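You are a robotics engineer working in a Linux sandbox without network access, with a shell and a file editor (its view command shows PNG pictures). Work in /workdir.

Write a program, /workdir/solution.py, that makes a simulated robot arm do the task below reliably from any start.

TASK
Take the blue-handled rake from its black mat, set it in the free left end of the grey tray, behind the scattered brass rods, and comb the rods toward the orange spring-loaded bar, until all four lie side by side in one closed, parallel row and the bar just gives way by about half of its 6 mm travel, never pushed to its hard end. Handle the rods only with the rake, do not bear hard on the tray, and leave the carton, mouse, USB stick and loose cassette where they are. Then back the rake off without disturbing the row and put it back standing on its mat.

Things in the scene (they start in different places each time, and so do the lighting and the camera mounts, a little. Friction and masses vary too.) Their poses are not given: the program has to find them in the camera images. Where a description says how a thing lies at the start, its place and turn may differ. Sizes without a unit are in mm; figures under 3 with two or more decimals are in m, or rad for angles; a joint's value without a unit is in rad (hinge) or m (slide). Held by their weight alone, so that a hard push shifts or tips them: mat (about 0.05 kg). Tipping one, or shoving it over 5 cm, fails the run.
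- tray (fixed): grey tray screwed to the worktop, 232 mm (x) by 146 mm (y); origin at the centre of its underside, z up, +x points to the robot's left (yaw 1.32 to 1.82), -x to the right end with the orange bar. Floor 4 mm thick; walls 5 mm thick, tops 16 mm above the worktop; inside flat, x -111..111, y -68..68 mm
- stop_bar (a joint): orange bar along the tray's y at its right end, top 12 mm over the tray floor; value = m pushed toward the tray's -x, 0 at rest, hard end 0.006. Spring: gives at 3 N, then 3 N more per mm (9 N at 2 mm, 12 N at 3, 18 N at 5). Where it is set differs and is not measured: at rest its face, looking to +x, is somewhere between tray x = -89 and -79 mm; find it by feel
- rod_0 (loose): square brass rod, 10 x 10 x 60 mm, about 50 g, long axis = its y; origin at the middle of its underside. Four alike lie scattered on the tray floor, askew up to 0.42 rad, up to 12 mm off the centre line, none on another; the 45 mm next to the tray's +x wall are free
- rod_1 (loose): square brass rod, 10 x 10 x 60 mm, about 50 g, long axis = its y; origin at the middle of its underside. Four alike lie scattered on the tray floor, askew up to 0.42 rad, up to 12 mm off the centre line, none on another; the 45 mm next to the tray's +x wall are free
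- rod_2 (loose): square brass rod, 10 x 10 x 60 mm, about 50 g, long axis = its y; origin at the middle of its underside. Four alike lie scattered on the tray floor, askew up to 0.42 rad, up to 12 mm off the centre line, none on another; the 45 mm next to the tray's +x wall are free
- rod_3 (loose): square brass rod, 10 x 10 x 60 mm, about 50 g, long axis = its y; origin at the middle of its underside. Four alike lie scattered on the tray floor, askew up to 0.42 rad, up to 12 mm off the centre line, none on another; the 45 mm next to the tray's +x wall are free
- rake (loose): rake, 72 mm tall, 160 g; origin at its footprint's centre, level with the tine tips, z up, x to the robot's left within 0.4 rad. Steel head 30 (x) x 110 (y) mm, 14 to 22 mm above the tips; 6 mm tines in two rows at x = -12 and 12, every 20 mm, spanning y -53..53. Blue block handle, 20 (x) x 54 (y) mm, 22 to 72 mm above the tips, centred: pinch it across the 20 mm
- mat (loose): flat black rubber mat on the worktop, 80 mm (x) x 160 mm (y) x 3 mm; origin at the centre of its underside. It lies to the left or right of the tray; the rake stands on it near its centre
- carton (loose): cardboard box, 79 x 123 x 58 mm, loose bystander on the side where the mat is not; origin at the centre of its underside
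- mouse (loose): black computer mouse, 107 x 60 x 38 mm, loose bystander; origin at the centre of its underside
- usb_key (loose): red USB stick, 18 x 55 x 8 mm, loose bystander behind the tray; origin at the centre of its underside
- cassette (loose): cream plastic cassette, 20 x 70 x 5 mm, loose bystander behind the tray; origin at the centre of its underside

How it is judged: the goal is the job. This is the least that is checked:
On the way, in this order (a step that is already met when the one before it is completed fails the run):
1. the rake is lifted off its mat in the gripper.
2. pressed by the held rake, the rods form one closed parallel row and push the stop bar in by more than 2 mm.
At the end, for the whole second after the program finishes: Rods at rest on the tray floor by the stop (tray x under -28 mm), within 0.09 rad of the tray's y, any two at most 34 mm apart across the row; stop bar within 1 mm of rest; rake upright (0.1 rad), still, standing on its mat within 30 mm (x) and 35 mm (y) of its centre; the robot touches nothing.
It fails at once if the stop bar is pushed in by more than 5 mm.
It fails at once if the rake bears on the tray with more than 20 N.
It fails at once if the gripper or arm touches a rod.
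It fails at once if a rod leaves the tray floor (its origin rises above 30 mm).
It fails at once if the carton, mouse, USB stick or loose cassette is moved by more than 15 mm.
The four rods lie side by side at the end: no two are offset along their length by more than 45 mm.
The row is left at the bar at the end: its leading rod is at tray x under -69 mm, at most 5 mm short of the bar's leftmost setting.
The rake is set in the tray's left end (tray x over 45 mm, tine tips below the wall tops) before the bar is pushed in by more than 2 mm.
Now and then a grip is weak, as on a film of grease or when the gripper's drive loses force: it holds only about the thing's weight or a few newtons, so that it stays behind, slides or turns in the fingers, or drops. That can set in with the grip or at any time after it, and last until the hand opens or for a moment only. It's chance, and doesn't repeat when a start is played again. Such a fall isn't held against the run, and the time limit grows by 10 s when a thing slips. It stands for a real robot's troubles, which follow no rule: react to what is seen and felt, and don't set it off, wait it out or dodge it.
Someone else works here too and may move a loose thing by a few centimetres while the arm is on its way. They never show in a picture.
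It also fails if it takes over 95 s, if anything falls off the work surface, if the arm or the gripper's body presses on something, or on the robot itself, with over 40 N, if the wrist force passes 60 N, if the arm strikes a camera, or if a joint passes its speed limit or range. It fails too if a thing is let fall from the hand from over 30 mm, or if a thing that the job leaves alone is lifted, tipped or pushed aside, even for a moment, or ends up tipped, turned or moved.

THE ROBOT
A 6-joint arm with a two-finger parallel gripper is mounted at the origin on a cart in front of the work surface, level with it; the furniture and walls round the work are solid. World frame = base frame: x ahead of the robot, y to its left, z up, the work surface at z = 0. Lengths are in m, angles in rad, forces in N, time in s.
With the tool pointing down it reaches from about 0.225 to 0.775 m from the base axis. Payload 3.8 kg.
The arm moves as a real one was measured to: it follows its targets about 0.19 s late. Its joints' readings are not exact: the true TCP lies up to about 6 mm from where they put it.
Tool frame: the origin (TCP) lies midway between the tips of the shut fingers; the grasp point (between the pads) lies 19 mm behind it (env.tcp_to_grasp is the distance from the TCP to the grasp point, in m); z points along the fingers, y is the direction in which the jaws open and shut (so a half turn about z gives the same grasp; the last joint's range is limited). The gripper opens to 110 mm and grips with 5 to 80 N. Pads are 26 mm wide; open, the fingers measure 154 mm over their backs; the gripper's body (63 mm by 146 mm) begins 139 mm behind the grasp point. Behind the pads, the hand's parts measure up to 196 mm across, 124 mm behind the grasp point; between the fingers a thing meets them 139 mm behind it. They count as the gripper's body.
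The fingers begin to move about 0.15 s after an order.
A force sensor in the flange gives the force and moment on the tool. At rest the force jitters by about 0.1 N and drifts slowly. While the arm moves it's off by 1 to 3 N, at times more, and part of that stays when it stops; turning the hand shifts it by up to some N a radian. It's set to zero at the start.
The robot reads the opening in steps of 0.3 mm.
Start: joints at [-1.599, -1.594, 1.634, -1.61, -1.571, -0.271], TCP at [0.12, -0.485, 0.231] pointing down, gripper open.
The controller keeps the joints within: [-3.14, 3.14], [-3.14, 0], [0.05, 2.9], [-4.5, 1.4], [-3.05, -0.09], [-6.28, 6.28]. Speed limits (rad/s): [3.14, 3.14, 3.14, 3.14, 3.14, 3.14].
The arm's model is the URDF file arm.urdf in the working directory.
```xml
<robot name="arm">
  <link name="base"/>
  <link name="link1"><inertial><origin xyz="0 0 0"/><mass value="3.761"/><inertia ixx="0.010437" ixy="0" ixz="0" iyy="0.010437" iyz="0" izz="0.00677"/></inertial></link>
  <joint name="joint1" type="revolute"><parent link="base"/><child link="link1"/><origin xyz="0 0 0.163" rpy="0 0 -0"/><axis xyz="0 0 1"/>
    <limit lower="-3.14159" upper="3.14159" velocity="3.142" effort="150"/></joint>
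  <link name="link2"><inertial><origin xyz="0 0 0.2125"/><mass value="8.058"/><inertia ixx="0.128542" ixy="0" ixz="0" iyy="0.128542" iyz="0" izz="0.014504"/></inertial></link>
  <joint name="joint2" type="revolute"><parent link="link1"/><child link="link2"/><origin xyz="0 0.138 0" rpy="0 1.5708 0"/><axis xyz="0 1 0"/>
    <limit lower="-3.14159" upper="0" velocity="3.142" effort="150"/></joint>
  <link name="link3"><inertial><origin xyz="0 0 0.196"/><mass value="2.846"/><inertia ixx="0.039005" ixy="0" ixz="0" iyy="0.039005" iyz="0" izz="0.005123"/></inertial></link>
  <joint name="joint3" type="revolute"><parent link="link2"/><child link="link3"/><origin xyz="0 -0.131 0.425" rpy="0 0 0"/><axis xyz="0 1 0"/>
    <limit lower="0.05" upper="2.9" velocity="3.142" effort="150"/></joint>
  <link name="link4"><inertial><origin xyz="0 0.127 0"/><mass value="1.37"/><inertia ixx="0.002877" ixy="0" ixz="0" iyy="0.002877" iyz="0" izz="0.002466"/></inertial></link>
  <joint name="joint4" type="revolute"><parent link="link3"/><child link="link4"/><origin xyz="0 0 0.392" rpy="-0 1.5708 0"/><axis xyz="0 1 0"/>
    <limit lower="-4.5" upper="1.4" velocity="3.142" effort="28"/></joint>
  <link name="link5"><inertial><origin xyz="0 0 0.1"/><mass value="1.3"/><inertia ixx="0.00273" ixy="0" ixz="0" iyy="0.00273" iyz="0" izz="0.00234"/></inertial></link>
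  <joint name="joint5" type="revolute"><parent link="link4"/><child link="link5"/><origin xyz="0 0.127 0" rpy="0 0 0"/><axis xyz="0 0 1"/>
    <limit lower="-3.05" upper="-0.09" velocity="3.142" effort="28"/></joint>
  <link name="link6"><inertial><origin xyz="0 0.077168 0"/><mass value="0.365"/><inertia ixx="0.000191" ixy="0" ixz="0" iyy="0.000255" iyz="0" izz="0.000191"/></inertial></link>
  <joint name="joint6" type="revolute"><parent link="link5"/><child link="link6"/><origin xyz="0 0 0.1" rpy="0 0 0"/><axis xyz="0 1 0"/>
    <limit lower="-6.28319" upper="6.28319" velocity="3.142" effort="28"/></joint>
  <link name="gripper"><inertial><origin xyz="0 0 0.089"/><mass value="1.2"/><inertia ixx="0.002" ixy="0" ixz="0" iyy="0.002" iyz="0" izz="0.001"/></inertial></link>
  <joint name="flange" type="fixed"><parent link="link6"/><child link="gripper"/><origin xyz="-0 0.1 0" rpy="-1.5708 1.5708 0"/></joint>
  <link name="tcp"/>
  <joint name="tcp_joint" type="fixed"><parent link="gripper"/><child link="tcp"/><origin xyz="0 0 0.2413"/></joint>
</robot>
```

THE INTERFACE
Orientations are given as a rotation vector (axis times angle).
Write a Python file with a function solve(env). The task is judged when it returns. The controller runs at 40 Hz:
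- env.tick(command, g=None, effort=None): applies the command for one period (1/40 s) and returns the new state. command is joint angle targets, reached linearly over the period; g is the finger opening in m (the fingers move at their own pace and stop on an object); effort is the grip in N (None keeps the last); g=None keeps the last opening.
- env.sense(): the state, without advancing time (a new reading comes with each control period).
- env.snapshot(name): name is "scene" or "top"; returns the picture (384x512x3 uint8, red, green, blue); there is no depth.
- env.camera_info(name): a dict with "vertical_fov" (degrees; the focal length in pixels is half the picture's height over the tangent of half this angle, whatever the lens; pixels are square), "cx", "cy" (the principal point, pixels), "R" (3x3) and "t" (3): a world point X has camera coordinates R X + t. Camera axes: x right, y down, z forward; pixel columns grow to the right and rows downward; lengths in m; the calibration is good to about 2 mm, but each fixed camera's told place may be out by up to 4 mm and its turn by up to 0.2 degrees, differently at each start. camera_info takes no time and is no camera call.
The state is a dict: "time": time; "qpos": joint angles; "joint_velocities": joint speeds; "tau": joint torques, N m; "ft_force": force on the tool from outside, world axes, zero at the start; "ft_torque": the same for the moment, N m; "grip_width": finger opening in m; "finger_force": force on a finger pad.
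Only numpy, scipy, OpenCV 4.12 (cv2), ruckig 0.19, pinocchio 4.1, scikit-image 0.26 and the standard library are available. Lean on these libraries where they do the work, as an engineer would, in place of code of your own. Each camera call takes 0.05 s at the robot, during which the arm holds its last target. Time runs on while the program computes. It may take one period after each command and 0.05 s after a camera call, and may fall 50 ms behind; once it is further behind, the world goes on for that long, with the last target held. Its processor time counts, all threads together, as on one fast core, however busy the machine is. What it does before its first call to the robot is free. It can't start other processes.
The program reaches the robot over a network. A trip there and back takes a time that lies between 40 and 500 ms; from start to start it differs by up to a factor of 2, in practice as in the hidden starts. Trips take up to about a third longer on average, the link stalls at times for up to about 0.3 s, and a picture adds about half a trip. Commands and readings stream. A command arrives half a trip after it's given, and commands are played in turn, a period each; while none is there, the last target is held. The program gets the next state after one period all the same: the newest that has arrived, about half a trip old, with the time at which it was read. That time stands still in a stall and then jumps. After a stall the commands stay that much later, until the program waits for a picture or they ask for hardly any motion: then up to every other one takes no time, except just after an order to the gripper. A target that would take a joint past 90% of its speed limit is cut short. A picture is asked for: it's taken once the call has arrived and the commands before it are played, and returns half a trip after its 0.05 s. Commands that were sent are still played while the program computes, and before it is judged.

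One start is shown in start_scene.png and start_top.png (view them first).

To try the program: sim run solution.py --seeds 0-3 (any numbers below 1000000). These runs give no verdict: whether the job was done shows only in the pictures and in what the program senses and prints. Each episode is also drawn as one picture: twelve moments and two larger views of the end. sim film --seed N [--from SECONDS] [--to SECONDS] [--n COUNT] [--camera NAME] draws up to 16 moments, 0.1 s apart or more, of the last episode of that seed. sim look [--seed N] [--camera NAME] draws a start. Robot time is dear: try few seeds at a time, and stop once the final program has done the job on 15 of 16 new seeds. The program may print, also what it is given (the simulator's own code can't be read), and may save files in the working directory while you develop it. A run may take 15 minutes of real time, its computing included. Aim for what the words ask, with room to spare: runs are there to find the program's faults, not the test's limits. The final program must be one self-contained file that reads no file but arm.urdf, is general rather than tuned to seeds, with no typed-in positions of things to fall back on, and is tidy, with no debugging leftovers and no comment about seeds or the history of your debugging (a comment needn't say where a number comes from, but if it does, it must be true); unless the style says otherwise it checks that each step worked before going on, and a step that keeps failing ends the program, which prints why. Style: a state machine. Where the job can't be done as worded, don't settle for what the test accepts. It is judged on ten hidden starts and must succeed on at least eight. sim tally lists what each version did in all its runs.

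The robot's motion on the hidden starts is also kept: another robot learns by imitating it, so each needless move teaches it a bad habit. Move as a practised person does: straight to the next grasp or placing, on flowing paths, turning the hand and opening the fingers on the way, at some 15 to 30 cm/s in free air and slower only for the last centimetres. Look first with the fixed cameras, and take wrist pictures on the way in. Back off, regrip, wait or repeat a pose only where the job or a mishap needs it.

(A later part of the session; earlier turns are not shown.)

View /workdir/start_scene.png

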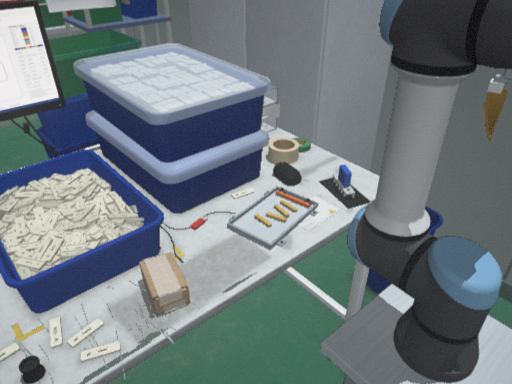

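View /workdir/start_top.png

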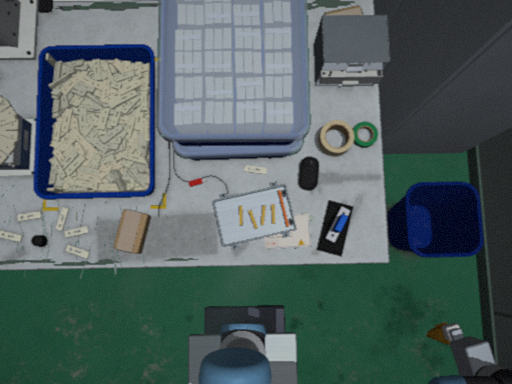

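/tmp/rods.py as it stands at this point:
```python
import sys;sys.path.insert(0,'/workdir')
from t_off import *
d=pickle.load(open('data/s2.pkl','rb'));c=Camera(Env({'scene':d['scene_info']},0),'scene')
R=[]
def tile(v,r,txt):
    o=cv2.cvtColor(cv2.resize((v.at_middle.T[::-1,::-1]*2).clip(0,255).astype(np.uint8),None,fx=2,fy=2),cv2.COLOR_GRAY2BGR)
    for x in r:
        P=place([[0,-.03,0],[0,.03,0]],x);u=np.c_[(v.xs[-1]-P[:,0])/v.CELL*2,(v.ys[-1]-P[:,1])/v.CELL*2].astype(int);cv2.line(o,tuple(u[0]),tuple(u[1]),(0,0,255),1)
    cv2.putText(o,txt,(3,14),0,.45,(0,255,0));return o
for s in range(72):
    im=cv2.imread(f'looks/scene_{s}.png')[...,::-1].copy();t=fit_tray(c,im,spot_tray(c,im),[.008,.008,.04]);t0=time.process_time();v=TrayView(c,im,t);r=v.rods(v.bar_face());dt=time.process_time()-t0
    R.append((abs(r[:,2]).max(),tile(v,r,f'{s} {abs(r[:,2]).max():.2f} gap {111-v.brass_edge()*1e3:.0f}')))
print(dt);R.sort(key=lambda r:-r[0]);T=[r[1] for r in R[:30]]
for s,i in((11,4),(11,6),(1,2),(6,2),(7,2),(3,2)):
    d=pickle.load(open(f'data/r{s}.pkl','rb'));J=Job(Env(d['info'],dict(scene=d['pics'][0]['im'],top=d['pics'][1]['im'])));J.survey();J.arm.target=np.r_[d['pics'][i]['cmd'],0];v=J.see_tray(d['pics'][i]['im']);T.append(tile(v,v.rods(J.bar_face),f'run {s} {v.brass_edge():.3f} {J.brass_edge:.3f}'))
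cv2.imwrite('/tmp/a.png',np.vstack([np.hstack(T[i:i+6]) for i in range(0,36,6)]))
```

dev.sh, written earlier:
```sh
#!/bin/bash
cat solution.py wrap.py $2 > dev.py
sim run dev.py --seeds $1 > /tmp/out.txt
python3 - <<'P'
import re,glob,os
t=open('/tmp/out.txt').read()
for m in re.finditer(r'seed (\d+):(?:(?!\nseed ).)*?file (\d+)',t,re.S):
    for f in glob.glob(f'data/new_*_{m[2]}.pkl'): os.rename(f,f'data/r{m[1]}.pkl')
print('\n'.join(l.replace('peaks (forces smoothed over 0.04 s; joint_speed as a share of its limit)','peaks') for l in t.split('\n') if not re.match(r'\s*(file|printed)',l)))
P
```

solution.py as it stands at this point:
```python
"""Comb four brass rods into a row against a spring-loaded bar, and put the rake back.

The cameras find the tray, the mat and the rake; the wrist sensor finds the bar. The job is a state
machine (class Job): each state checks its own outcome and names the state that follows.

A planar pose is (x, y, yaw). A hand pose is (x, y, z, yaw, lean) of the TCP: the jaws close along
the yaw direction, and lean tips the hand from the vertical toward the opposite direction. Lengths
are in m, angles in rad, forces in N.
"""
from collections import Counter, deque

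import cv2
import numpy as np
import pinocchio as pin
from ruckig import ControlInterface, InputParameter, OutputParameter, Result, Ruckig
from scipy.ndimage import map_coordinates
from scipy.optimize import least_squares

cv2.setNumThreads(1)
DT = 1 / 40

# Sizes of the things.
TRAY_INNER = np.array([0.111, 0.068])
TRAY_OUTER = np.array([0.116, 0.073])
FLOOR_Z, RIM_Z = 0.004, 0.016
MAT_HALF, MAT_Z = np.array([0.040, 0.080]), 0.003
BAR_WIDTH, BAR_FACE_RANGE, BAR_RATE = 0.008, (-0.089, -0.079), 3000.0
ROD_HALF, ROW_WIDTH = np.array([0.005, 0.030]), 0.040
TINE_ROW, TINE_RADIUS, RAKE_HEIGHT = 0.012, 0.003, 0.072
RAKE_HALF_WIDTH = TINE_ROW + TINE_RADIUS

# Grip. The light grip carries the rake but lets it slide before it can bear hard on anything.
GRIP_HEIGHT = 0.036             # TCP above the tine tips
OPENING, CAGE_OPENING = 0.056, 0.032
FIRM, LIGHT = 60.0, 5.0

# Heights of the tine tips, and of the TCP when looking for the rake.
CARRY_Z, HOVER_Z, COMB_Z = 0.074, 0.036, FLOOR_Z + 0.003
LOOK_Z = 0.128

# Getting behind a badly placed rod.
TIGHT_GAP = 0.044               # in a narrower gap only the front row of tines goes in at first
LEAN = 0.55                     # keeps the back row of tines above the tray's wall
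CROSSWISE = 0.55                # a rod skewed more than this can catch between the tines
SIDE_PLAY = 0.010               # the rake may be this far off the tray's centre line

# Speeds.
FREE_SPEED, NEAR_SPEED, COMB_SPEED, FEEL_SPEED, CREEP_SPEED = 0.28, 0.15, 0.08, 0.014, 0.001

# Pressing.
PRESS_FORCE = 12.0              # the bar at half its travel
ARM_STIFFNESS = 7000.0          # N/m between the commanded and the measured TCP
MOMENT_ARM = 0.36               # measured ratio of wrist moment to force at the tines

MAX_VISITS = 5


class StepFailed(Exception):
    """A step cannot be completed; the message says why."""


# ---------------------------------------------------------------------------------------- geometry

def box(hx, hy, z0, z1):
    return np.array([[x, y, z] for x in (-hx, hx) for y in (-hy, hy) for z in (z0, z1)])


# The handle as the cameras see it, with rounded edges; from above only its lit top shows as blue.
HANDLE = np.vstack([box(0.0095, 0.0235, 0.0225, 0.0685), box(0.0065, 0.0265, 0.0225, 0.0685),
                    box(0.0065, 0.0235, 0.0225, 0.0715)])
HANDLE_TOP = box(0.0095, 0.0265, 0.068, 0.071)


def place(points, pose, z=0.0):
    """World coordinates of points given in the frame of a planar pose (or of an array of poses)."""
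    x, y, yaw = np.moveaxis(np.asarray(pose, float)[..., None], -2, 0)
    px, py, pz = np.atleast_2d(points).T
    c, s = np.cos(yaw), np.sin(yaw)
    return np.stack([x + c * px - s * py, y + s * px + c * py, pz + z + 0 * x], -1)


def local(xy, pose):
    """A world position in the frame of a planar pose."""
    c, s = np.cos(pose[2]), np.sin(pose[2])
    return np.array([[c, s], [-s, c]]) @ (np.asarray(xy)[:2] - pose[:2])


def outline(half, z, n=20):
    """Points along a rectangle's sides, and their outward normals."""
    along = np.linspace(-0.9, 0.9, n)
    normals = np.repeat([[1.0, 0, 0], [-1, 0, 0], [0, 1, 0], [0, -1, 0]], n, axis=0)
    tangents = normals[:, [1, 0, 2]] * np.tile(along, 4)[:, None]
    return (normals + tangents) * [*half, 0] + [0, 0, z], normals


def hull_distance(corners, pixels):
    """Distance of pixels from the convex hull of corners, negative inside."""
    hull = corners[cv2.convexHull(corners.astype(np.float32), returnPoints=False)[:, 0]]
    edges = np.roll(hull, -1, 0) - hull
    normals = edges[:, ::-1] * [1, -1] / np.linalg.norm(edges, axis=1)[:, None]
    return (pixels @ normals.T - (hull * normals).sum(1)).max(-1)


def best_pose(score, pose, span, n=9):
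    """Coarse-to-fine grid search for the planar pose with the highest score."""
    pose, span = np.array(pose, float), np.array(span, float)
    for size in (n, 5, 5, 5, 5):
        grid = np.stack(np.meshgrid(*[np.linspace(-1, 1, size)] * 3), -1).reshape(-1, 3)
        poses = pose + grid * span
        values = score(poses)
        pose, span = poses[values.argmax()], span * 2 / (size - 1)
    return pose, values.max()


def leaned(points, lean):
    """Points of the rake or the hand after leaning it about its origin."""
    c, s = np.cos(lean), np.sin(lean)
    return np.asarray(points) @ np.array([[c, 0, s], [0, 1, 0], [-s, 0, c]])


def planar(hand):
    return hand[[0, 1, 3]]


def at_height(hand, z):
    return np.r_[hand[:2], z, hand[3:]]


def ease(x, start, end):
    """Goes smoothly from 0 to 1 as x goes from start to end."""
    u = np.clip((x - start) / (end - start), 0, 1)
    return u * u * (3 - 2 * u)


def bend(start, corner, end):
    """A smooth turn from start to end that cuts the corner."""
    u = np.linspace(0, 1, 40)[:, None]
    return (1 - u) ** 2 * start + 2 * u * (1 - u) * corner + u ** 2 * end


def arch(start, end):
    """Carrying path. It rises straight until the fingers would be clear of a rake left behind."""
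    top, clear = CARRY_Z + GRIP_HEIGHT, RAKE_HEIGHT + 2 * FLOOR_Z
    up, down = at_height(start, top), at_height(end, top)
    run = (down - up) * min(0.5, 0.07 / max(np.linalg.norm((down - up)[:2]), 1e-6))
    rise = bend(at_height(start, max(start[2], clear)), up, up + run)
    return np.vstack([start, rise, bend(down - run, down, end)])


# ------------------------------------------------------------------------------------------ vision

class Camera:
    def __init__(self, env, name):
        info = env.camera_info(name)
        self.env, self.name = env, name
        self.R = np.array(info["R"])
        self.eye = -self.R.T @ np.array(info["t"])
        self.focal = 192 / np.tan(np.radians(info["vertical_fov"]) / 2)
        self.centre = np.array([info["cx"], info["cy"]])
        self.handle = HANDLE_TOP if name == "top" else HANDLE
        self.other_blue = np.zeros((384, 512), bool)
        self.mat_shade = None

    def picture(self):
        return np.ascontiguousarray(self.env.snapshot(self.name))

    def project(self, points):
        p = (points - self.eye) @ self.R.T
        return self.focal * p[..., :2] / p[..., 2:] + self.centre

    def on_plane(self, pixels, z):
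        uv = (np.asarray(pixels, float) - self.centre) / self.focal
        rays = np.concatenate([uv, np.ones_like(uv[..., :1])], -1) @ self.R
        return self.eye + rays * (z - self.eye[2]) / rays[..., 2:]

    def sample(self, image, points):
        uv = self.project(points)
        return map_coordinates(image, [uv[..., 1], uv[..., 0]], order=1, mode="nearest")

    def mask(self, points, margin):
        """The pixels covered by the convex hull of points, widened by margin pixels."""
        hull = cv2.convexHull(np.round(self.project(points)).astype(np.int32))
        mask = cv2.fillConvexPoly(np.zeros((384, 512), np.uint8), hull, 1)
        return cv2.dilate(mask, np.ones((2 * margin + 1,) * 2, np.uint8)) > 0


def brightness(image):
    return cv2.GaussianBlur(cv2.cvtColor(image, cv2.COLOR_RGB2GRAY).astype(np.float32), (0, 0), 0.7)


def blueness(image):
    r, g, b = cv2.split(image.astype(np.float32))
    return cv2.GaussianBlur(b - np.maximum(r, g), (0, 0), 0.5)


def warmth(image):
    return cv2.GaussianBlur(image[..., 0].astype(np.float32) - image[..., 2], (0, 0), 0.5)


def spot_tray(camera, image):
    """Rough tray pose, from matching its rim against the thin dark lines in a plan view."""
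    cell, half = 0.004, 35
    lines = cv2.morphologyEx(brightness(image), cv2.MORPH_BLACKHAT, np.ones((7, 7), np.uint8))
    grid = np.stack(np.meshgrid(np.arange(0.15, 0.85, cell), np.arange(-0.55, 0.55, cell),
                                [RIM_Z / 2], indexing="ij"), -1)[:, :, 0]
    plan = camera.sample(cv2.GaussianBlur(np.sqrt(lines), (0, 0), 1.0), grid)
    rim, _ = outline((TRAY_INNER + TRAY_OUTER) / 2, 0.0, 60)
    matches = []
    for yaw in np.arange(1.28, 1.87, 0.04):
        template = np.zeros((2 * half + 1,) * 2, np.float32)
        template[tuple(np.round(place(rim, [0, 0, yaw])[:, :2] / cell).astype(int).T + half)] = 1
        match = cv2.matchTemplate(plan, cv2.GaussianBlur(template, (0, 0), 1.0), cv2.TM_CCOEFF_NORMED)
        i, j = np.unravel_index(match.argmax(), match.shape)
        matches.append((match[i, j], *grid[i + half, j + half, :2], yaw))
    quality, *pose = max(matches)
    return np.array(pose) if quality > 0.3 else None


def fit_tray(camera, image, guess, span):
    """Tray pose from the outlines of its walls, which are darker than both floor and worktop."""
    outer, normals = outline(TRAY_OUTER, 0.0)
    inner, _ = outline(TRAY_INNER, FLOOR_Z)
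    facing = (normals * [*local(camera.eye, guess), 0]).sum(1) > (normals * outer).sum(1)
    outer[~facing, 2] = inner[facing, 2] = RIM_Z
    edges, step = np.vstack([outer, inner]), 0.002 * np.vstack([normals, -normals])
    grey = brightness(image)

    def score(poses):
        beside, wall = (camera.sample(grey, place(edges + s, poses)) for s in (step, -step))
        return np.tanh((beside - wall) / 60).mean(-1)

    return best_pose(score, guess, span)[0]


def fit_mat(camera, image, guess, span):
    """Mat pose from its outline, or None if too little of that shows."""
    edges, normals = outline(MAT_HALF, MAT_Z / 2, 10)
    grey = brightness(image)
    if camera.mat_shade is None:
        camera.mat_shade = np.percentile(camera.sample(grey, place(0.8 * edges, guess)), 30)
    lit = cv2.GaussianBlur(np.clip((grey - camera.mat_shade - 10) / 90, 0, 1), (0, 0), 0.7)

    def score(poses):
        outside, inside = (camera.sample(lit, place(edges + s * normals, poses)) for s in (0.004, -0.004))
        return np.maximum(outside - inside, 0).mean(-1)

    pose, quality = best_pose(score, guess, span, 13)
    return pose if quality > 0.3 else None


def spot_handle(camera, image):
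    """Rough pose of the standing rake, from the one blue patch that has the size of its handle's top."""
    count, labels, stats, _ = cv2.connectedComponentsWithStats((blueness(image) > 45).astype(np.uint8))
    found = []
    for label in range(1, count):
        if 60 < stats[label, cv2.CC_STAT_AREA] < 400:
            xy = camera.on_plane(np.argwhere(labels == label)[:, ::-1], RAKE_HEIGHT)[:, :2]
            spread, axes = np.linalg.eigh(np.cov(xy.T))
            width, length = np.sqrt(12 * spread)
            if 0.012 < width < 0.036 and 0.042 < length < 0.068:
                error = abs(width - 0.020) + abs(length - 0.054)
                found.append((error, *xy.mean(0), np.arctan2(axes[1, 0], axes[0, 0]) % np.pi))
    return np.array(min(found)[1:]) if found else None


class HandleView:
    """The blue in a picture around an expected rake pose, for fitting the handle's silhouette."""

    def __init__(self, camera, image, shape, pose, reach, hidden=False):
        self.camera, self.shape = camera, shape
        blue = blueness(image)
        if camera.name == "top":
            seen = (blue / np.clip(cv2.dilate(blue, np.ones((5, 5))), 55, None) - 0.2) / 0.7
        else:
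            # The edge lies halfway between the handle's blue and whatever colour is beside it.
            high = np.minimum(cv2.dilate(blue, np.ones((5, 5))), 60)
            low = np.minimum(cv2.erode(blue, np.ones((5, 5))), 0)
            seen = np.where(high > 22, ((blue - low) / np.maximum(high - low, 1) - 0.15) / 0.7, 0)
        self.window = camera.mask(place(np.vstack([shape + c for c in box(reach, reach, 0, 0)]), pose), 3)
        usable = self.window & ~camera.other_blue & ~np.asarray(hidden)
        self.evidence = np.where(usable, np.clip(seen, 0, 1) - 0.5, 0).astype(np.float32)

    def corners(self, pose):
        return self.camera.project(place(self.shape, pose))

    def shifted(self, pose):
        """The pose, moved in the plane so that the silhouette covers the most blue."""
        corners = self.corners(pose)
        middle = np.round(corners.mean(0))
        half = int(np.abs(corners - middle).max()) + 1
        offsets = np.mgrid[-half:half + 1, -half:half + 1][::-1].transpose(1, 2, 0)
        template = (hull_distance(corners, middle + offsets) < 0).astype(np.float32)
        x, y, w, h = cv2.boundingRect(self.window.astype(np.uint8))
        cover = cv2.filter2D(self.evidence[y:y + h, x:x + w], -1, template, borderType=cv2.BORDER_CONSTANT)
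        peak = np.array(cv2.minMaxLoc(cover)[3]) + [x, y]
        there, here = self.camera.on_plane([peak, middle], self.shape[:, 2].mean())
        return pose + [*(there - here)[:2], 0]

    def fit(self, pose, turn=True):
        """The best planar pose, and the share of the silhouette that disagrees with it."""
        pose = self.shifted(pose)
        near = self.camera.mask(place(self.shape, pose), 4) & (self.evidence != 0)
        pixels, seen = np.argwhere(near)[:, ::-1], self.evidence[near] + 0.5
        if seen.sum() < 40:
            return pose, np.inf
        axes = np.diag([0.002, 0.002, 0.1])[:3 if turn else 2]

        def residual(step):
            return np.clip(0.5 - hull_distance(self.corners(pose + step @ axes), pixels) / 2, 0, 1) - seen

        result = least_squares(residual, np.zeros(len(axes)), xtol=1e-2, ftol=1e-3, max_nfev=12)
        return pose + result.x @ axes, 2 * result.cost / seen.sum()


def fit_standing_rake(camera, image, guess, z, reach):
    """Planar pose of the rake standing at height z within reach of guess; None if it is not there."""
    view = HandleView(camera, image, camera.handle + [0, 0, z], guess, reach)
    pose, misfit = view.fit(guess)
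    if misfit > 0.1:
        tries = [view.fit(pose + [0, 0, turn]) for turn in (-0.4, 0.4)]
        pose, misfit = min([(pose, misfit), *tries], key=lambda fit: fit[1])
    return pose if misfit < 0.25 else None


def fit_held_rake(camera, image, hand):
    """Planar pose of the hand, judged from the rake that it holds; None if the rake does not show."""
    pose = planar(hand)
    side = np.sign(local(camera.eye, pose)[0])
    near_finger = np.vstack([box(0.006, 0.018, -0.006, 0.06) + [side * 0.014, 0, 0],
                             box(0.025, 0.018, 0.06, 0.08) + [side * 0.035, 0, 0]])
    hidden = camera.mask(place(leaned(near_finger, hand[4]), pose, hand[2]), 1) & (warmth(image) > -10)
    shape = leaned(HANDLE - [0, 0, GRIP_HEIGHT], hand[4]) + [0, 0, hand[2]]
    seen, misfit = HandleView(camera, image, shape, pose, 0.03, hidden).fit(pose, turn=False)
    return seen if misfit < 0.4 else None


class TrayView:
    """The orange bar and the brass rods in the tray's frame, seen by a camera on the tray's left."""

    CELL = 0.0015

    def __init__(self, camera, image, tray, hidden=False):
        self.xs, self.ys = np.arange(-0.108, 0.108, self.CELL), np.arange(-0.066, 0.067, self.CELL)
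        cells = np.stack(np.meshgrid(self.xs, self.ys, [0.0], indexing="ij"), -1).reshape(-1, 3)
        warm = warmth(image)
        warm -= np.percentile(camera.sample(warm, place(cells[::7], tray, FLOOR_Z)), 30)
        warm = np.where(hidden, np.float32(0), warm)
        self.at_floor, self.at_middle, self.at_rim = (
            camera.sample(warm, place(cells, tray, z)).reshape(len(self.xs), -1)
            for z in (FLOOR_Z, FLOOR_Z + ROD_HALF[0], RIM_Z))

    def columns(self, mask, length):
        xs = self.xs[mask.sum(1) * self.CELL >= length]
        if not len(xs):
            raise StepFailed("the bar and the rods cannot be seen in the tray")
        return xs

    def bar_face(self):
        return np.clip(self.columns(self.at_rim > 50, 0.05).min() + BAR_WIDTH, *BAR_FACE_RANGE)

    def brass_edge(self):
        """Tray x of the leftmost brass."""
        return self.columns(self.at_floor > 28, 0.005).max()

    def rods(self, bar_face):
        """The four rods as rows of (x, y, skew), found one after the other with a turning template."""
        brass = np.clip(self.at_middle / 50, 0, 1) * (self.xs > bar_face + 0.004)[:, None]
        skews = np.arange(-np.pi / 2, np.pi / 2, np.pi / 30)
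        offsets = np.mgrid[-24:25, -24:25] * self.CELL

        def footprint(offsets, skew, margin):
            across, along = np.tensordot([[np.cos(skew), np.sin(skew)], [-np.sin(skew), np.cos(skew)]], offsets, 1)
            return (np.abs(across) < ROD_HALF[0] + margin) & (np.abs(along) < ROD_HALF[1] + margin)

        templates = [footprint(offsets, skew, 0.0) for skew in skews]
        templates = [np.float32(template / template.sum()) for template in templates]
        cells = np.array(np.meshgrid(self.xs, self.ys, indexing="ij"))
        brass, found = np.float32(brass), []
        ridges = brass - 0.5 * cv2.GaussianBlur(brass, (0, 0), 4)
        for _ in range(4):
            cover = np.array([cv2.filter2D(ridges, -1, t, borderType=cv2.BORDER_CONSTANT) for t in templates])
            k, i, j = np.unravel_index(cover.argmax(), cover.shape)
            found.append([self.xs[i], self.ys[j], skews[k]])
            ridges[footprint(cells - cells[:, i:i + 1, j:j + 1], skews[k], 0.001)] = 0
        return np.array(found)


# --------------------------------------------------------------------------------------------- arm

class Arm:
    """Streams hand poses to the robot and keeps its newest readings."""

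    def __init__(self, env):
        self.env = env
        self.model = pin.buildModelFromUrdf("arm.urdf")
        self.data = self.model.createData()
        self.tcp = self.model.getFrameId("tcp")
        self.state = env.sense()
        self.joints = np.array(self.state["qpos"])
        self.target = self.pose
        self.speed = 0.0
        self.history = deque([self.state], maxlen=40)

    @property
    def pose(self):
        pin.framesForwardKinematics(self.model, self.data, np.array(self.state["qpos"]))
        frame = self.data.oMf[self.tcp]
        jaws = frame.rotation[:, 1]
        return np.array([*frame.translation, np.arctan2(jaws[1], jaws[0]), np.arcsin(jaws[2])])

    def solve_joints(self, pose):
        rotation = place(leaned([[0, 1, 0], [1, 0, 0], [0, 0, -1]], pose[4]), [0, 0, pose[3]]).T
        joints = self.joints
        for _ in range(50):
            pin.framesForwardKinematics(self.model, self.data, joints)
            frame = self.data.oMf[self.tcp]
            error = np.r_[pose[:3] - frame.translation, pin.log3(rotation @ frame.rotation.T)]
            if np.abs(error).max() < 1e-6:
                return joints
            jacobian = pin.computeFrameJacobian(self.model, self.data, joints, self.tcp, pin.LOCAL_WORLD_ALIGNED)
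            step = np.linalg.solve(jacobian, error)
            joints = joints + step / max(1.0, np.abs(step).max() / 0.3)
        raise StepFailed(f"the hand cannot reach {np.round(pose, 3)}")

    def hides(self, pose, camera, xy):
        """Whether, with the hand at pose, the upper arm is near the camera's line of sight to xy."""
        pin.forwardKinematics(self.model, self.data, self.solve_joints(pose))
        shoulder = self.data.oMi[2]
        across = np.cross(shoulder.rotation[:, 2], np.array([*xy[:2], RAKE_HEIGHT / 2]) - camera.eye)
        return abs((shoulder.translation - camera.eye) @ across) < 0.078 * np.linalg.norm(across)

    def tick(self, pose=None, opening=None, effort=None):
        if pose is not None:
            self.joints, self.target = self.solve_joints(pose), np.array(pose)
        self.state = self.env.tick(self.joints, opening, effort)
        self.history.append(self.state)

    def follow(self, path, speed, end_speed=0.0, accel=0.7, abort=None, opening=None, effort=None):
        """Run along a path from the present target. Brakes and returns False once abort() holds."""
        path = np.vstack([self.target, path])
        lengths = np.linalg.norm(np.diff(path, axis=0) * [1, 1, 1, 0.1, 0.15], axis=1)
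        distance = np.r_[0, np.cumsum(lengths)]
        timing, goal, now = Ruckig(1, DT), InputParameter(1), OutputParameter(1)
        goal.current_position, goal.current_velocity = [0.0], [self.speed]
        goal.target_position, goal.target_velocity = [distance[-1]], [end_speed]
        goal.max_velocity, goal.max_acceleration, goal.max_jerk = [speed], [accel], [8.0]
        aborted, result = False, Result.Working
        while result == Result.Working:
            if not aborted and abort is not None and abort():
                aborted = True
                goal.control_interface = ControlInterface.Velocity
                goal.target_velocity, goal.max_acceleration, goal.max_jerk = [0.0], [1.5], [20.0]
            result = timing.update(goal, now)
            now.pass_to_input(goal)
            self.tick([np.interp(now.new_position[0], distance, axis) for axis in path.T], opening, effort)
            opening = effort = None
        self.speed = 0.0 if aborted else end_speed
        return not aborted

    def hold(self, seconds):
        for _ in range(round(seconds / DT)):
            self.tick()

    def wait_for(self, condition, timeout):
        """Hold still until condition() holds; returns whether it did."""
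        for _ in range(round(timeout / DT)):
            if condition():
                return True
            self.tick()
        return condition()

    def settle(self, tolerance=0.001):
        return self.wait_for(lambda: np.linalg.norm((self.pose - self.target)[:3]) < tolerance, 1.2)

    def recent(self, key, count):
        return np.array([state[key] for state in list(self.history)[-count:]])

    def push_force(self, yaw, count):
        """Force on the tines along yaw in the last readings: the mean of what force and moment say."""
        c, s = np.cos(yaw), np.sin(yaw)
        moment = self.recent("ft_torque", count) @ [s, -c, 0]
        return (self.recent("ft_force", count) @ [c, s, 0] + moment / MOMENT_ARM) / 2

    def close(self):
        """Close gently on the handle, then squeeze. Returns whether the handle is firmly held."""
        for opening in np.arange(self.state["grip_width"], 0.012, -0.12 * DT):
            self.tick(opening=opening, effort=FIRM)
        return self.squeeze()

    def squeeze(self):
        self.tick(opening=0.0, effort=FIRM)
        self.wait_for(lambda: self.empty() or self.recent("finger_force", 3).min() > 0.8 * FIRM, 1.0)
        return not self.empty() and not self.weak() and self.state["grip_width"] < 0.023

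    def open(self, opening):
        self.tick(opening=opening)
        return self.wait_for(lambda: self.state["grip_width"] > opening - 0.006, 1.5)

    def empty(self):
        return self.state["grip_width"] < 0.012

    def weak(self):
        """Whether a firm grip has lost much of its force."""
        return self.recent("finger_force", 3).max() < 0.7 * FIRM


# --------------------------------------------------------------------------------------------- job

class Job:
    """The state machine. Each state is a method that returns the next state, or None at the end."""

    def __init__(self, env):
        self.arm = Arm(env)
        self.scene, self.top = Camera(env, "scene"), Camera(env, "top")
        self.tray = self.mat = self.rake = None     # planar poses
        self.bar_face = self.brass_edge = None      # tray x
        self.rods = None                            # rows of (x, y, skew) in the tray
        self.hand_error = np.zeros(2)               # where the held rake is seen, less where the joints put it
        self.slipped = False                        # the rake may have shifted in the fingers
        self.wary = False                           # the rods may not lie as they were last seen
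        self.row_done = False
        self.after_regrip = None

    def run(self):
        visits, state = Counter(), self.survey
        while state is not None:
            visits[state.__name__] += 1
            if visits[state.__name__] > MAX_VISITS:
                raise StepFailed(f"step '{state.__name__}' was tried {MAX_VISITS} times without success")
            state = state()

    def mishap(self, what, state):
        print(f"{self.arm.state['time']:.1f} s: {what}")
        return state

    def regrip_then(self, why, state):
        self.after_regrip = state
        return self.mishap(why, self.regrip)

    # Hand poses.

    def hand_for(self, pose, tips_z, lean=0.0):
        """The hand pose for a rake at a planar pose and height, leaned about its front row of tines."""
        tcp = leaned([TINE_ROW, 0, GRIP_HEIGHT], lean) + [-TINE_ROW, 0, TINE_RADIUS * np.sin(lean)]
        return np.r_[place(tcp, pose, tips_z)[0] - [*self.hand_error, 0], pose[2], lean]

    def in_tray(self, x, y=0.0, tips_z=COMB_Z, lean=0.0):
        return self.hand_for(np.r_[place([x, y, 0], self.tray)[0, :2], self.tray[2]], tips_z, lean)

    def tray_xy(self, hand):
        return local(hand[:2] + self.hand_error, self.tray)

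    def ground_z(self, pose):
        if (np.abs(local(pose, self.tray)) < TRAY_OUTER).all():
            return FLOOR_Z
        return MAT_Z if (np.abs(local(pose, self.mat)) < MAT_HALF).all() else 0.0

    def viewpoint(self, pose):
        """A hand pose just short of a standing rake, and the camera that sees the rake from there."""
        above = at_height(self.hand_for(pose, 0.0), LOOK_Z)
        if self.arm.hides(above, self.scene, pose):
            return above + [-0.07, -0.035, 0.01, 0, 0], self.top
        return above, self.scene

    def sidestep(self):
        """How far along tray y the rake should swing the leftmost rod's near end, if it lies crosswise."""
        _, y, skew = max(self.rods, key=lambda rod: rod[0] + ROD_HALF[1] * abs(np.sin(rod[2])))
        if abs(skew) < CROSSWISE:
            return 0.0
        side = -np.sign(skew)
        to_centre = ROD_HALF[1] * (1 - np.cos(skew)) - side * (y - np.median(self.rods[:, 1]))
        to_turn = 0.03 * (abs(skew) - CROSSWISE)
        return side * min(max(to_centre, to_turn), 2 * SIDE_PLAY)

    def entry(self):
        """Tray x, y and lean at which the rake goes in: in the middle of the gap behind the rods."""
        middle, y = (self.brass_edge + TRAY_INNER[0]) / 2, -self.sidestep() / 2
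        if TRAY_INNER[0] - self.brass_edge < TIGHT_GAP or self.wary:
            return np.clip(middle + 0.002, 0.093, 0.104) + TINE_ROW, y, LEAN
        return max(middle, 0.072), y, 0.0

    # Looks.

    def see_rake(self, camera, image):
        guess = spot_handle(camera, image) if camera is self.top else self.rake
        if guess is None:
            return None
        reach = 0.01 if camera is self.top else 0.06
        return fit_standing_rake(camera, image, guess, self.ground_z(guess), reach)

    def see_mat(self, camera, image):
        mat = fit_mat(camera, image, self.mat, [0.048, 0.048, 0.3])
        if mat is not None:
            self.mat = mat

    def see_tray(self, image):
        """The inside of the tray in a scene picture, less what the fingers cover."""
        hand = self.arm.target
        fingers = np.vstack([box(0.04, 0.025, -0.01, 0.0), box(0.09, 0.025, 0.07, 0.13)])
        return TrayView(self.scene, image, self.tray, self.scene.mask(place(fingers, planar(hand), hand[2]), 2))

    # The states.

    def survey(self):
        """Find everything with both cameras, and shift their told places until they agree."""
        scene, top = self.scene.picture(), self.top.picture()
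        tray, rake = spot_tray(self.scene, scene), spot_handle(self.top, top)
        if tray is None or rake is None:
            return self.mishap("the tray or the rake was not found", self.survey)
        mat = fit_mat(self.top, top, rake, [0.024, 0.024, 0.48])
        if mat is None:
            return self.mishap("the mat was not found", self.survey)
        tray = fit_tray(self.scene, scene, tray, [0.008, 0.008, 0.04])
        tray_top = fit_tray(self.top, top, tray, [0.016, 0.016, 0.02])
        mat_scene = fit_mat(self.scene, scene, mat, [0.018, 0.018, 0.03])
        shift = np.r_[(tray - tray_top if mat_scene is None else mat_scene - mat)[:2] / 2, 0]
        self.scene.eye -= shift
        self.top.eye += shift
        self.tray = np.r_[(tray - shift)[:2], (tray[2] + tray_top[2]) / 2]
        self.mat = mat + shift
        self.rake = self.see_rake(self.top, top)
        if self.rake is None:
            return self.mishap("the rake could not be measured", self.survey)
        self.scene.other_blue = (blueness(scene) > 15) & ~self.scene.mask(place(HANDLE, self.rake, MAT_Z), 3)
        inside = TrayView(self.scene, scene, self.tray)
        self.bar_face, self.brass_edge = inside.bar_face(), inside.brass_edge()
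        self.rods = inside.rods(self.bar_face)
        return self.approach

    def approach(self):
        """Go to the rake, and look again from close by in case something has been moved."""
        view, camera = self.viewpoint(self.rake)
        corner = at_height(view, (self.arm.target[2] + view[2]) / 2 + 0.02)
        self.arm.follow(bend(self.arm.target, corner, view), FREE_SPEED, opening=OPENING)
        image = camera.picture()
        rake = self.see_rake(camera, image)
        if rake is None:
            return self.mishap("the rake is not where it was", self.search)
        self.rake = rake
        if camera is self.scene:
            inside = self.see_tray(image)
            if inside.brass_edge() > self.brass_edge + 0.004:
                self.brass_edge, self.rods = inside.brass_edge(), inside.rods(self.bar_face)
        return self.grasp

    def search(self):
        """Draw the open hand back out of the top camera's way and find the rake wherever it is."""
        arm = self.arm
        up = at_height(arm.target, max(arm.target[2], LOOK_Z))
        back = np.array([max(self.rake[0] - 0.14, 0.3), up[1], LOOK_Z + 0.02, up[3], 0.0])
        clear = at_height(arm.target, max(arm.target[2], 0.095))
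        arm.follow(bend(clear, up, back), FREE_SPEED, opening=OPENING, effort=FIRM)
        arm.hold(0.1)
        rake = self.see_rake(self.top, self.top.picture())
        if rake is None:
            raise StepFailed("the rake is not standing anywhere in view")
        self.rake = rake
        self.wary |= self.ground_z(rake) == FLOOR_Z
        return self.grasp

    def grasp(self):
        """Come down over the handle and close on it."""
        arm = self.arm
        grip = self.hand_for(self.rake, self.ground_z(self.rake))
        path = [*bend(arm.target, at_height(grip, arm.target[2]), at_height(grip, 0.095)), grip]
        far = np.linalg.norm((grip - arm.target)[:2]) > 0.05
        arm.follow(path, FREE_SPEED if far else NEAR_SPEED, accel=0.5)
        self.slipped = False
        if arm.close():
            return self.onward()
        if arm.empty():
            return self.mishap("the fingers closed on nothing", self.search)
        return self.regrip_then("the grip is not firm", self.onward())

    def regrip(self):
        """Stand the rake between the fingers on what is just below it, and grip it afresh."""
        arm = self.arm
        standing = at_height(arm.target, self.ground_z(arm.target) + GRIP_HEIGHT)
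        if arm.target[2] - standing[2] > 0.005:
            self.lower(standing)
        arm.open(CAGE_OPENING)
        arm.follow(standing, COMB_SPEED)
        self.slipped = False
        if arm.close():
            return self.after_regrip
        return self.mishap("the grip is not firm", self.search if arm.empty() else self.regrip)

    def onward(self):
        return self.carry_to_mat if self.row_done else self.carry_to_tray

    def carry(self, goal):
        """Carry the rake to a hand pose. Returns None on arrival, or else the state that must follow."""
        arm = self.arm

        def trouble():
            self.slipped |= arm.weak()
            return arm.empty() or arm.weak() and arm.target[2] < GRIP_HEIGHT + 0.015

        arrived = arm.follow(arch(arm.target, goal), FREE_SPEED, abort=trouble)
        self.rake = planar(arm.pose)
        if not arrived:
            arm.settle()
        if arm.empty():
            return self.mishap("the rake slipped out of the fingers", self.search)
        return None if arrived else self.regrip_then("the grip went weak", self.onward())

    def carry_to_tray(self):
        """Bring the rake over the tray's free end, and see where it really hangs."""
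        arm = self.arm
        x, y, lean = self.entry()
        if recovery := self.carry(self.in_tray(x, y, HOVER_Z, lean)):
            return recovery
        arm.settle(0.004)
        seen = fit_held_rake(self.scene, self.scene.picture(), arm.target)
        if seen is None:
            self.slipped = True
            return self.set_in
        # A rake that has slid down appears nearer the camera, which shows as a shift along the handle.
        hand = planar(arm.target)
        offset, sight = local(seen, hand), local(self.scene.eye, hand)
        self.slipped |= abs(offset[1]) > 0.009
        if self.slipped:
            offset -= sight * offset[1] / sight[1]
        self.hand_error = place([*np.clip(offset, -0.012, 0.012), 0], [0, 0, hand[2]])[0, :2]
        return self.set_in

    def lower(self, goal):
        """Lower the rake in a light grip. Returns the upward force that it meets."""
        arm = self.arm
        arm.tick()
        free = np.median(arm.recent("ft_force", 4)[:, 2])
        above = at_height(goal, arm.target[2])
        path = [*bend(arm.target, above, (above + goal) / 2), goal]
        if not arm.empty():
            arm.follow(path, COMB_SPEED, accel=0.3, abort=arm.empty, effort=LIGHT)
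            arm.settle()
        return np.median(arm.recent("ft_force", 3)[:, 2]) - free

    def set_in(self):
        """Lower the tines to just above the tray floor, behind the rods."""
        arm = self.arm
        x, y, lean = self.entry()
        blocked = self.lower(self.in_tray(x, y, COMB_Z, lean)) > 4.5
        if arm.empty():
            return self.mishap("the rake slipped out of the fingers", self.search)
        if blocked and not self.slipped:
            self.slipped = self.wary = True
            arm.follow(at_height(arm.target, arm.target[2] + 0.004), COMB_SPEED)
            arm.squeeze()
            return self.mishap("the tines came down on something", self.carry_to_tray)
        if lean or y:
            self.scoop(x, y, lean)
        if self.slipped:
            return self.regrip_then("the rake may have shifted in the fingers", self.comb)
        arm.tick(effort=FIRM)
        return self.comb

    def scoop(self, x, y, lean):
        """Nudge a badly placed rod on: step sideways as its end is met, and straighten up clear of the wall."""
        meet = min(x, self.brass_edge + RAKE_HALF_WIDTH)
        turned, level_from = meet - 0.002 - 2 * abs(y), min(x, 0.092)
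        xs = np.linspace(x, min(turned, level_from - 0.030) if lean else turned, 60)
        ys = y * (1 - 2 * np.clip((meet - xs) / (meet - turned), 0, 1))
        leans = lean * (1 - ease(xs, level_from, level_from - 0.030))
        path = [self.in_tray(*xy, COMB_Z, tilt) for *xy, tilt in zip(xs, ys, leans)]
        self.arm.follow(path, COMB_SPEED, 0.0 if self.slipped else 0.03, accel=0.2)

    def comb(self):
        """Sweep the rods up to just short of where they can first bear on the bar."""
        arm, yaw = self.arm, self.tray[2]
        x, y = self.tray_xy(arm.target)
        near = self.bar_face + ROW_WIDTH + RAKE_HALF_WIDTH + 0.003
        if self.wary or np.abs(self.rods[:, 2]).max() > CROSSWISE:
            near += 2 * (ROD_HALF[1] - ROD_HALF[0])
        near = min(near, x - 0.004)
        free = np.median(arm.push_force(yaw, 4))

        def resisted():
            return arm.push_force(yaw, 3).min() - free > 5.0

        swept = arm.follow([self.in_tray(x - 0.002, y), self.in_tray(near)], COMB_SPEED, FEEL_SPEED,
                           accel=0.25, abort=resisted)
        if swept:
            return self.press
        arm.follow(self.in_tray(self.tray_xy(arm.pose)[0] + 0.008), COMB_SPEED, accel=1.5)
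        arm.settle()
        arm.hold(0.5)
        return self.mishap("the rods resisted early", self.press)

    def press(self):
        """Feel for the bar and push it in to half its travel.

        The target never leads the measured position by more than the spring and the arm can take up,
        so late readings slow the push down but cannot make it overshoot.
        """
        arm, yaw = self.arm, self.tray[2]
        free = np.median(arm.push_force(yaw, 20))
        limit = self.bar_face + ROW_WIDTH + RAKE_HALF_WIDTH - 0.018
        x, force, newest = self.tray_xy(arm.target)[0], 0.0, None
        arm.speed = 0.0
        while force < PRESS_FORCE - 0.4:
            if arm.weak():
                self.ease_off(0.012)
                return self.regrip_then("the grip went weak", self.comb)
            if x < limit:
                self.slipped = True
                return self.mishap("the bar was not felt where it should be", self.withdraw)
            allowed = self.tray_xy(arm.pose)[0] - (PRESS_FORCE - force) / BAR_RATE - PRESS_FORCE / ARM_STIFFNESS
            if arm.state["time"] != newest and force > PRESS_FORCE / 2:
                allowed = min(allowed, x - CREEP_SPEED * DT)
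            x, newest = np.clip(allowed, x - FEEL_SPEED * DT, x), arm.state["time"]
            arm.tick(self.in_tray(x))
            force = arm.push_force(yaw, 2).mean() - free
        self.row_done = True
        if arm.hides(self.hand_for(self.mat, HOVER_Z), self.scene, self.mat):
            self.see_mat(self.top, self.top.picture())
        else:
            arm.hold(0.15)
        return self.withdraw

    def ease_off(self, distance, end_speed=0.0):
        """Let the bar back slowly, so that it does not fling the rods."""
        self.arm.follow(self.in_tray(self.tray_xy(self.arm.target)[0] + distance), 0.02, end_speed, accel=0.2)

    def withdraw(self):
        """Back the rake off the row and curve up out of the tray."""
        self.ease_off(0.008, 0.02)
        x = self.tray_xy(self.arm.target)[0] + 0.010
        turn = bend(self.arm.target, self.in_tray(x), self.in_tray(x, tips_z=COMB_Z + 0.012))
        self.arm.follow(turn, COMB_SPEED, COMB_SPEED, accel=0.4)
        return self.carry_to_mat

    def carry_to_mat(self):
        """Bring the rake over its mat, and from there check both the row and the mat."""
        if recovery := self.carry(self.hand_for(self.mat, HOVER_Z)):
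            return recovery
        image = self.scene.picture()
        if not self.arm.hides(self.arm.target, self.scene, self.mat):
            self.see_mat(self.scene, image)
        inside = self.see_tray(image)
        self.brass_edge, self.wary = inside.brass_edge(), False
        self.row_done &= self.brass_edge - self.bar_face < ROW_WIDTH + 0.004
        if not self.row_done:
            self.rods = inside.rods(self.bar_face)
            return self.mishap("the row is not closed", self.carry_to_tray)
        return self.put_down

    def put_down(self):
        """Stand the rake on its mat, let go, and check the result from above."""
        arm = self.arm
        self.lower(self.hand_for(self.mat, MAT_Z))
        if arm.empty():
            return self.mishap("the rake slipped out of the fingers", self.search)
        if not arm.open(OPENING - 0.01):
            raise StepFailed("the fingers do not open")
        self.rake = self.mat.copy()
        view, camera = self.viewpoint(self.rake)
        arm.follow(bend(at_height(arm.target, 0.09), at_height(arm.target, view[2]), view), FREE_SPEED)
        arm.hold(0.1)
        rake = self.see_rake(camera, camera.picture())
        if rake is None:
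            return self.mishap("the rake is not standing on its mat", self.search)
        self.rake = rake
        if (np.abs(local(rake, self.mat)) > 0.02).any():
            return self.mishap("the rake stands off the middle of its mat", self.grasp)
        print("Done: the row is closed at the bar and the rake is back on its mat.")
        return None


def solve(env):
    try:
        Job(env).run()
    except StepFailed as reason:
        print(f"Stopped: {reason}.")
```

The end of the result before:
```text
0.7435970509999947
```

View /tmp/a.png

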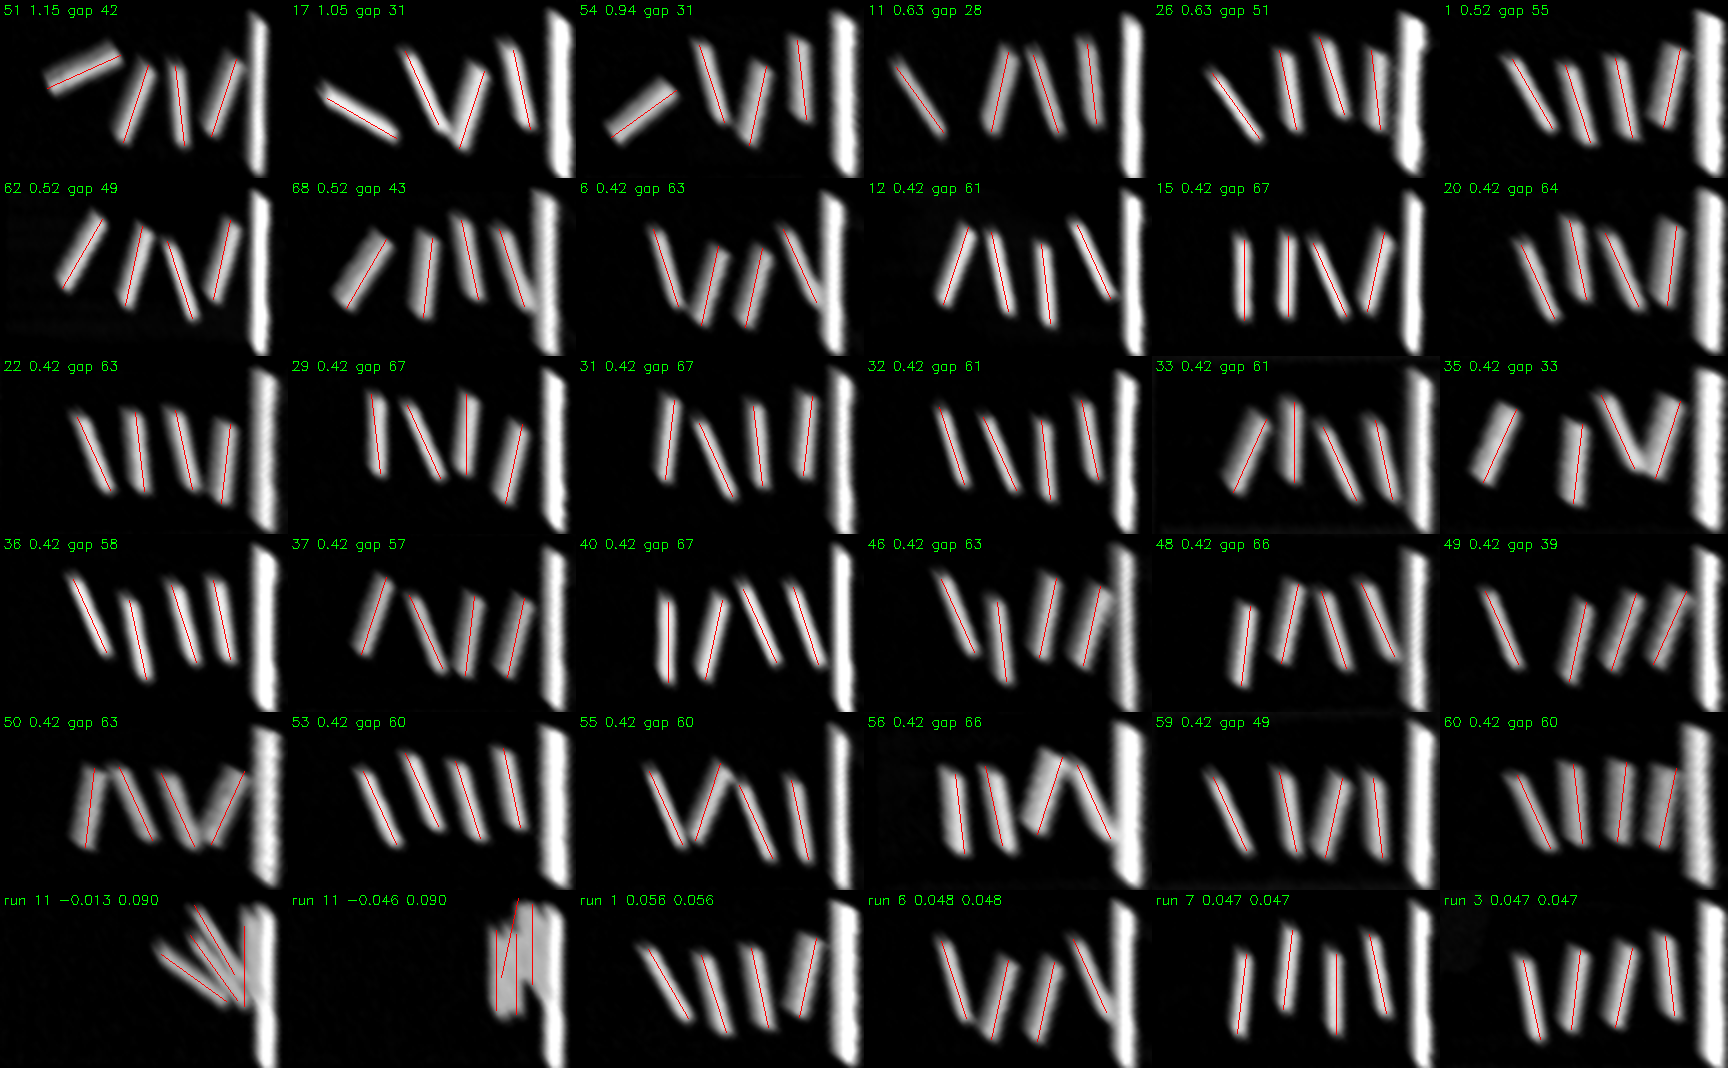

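```bash
cd /workdir; python3 - <<'E'
s=open('solution.py').read()
i=s.index("        brass = np.clip(self.at_middle");j=s.index("        return np.array(found)")
s=s[:i]+'''        brass = np.float32(np.clip(self.at_middle / 50, 0, 1) * (self.xs > bar_face + 0.004)[:, None])
        ridges = brass - 0.5 * cv2.GaussianBlur(brass, (0, 0), 4)
        dx, dy = np.meshgrid(*[fft.fftfreq(n, 1 / n) * self.CELL for n in brass.shape], indexing="ij")
        skews = np.arange(-np.pi / 2, np.pi / 2, np.pi / 32)
        c, s = np.cos(skews)[:, None, None], np.sin(skews)[:, None, None]
        outside = np.maximum(np.abs(c * dx + s * dy) - ROD_HALF[0], np.abs(c * dy - s * dx) - ROD_HALF[1])
        spectra = fft.rfft2(np.float32(np.clip(0.5 - outside / self.CELL, 0, 1)))
        found = []
        for _ in range(4):
            cover = fft.irfft2(spectra * fft.rfft2(ridges), ridges.shape)
            k, i, j = np.unravel_index(cover.argmax(), cover.shape)
            found.append([self.xs[i], self.ys[j], skews[k]])
            ridges[np.roll(outside[k], (i, j), (0, 1)) < 0.001] = 0
'''+s[j:]
s=s.replace("from scipy.ndimage","from scipy import fft\nfrom scipy.ndimage").replace("np.arange(-0.108, 0.108, self.CELL), np.arange(-0.066, 0.067, self.CELL)","((np.arange(n) - (n - 1) / 2) * self.CELL for n in (144, 90))")
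open('solution.py','w').write(s)
E
python3 /tmp/rods.py; sed -i "s/'row',round/'rods',job.rods.round(3).tolist(),'row',round/" wrap.py; for s in 11 17 51 54; do ./dev.sh $s; done
```

```text
0.03750187199999999
seed 11: ran (25.34 s, 0.15 s of it while the program computed)
  peaks: {'wrist_N': 12.46, 'joint_speed': 0.19}
    5.9 s: the grip went weak
    Done: the row is closed at the bar and the rake is back on its mat.
    survey@0.0 approach@0.0 grasp@2.9 carry_to_tray@5.0 regrip@5.9 carry_to_tray@7.7 set_in@9.8 comb@12.7 press@13.5 withdraw@19.2 carry_to_mat@20.0 put_down@21.2
    tray [0.4736 0.0071 1.3381] mat [ 0.5151 -0.192   1.4299] err [-0.0035 -0.0032] face -0.08574999999999999 rods [[0.071, -0.008, -0.589], [-0.026, -0.004, -0.295], [-0.062, 0.002, -0.098], [0.008, -0.004, 0.196]] row 0.0385
seed 11 drawn, picture: /workdir/pics/film_19_11.png
1 run

seed 17: ran (23.53 s, 0.28 s of it while the program computed)
  peaks: {'wrist_N': 12.45, 'joint_speed': 0.32}
    Done: the row is closed at the bar and the rake is back on its mat.
    survey@0.0 approach@0.0 grasp@4.2 carry_to_tray@6.2 set_in@8.0 comb@10.8 press@11.6 withdraw@16.9 carry_to_mat@17.7 put_down@19.4
    tray [0.5029 0.0181 1.5091] mat [0.4473 0.2935 1.5044] err [-0.0001  0.0006] face -0.08875 rods [[0.005, -0.001, -0.393], [0.05, -0.02, -0.982], [-0.067, 0.001, -0.196], [-0.031, -0.017, 0.295]] row 0.0385
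seed 17 drawn, picture: /workdir/pics/film_20_17.png
1 run

seed 51: ran (27.32 s, 0.26 s of it while the program computed)
  peaks: {'wrist_N': 11.78, 'joint_speed': 0.44}
    14.6 s: the grip went weak
    Done: the row is closed at the bar and the rake is back on its mat.
    survey@0.0 approach@0.0 grasp@4.3 carry_to_tray@6.4 set_in@8.1 comb@11.0 press@11.7 regrip@14.6 comb@15.7 press@15.9 withdraw@20.3 carry_to_mat@21.1 put_down@22.6
    tray [0.478  0.0444 1.4309] mat [0.4292 0.2844 1.3082] err [-0.0033  0.0006] face -0.08124999999999999 rods [[-0.029, -0.014, -0.098], [-0.064, -0.007, 0.295], [0.005, -0.013, 0.393], [0.046, 0.013, 1.178]] row 0.04
seed 51 drawn, picture: /workdir/pics/film_21_51.png
1 run

seed 54: ran (22.75 s, 0.15 s of it while the program computed)
  peaks: {'wrist_N': 12.53, 'joint_speed': 0.25}
    Done: the row is closed at the bar and the rake is back on its mat.
    survey@0.0 approach@0.0 grasp@2.3 carry_to_tray@4.4 set_in@6.8 comb@9.7 press@10.4 withdraw@15.7 carry_to_mat@16.7 put_down@18.3
    tray [ 0.4838 -0.0015  1.6063] mat [ 0.4272 -0.2989  1.8395] err [ 0.0028 -0.0067] face -0.089 rods [[0.005, 0.005, -0.295], [-0.065, 0.005, 0.0], [0.056, -0.02, 0.884], [-0.031, -0.013, 0.196]] row 0.0372
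seed 54 drawn, picture: /workdir/pics/film_22_54.png
1 run
```

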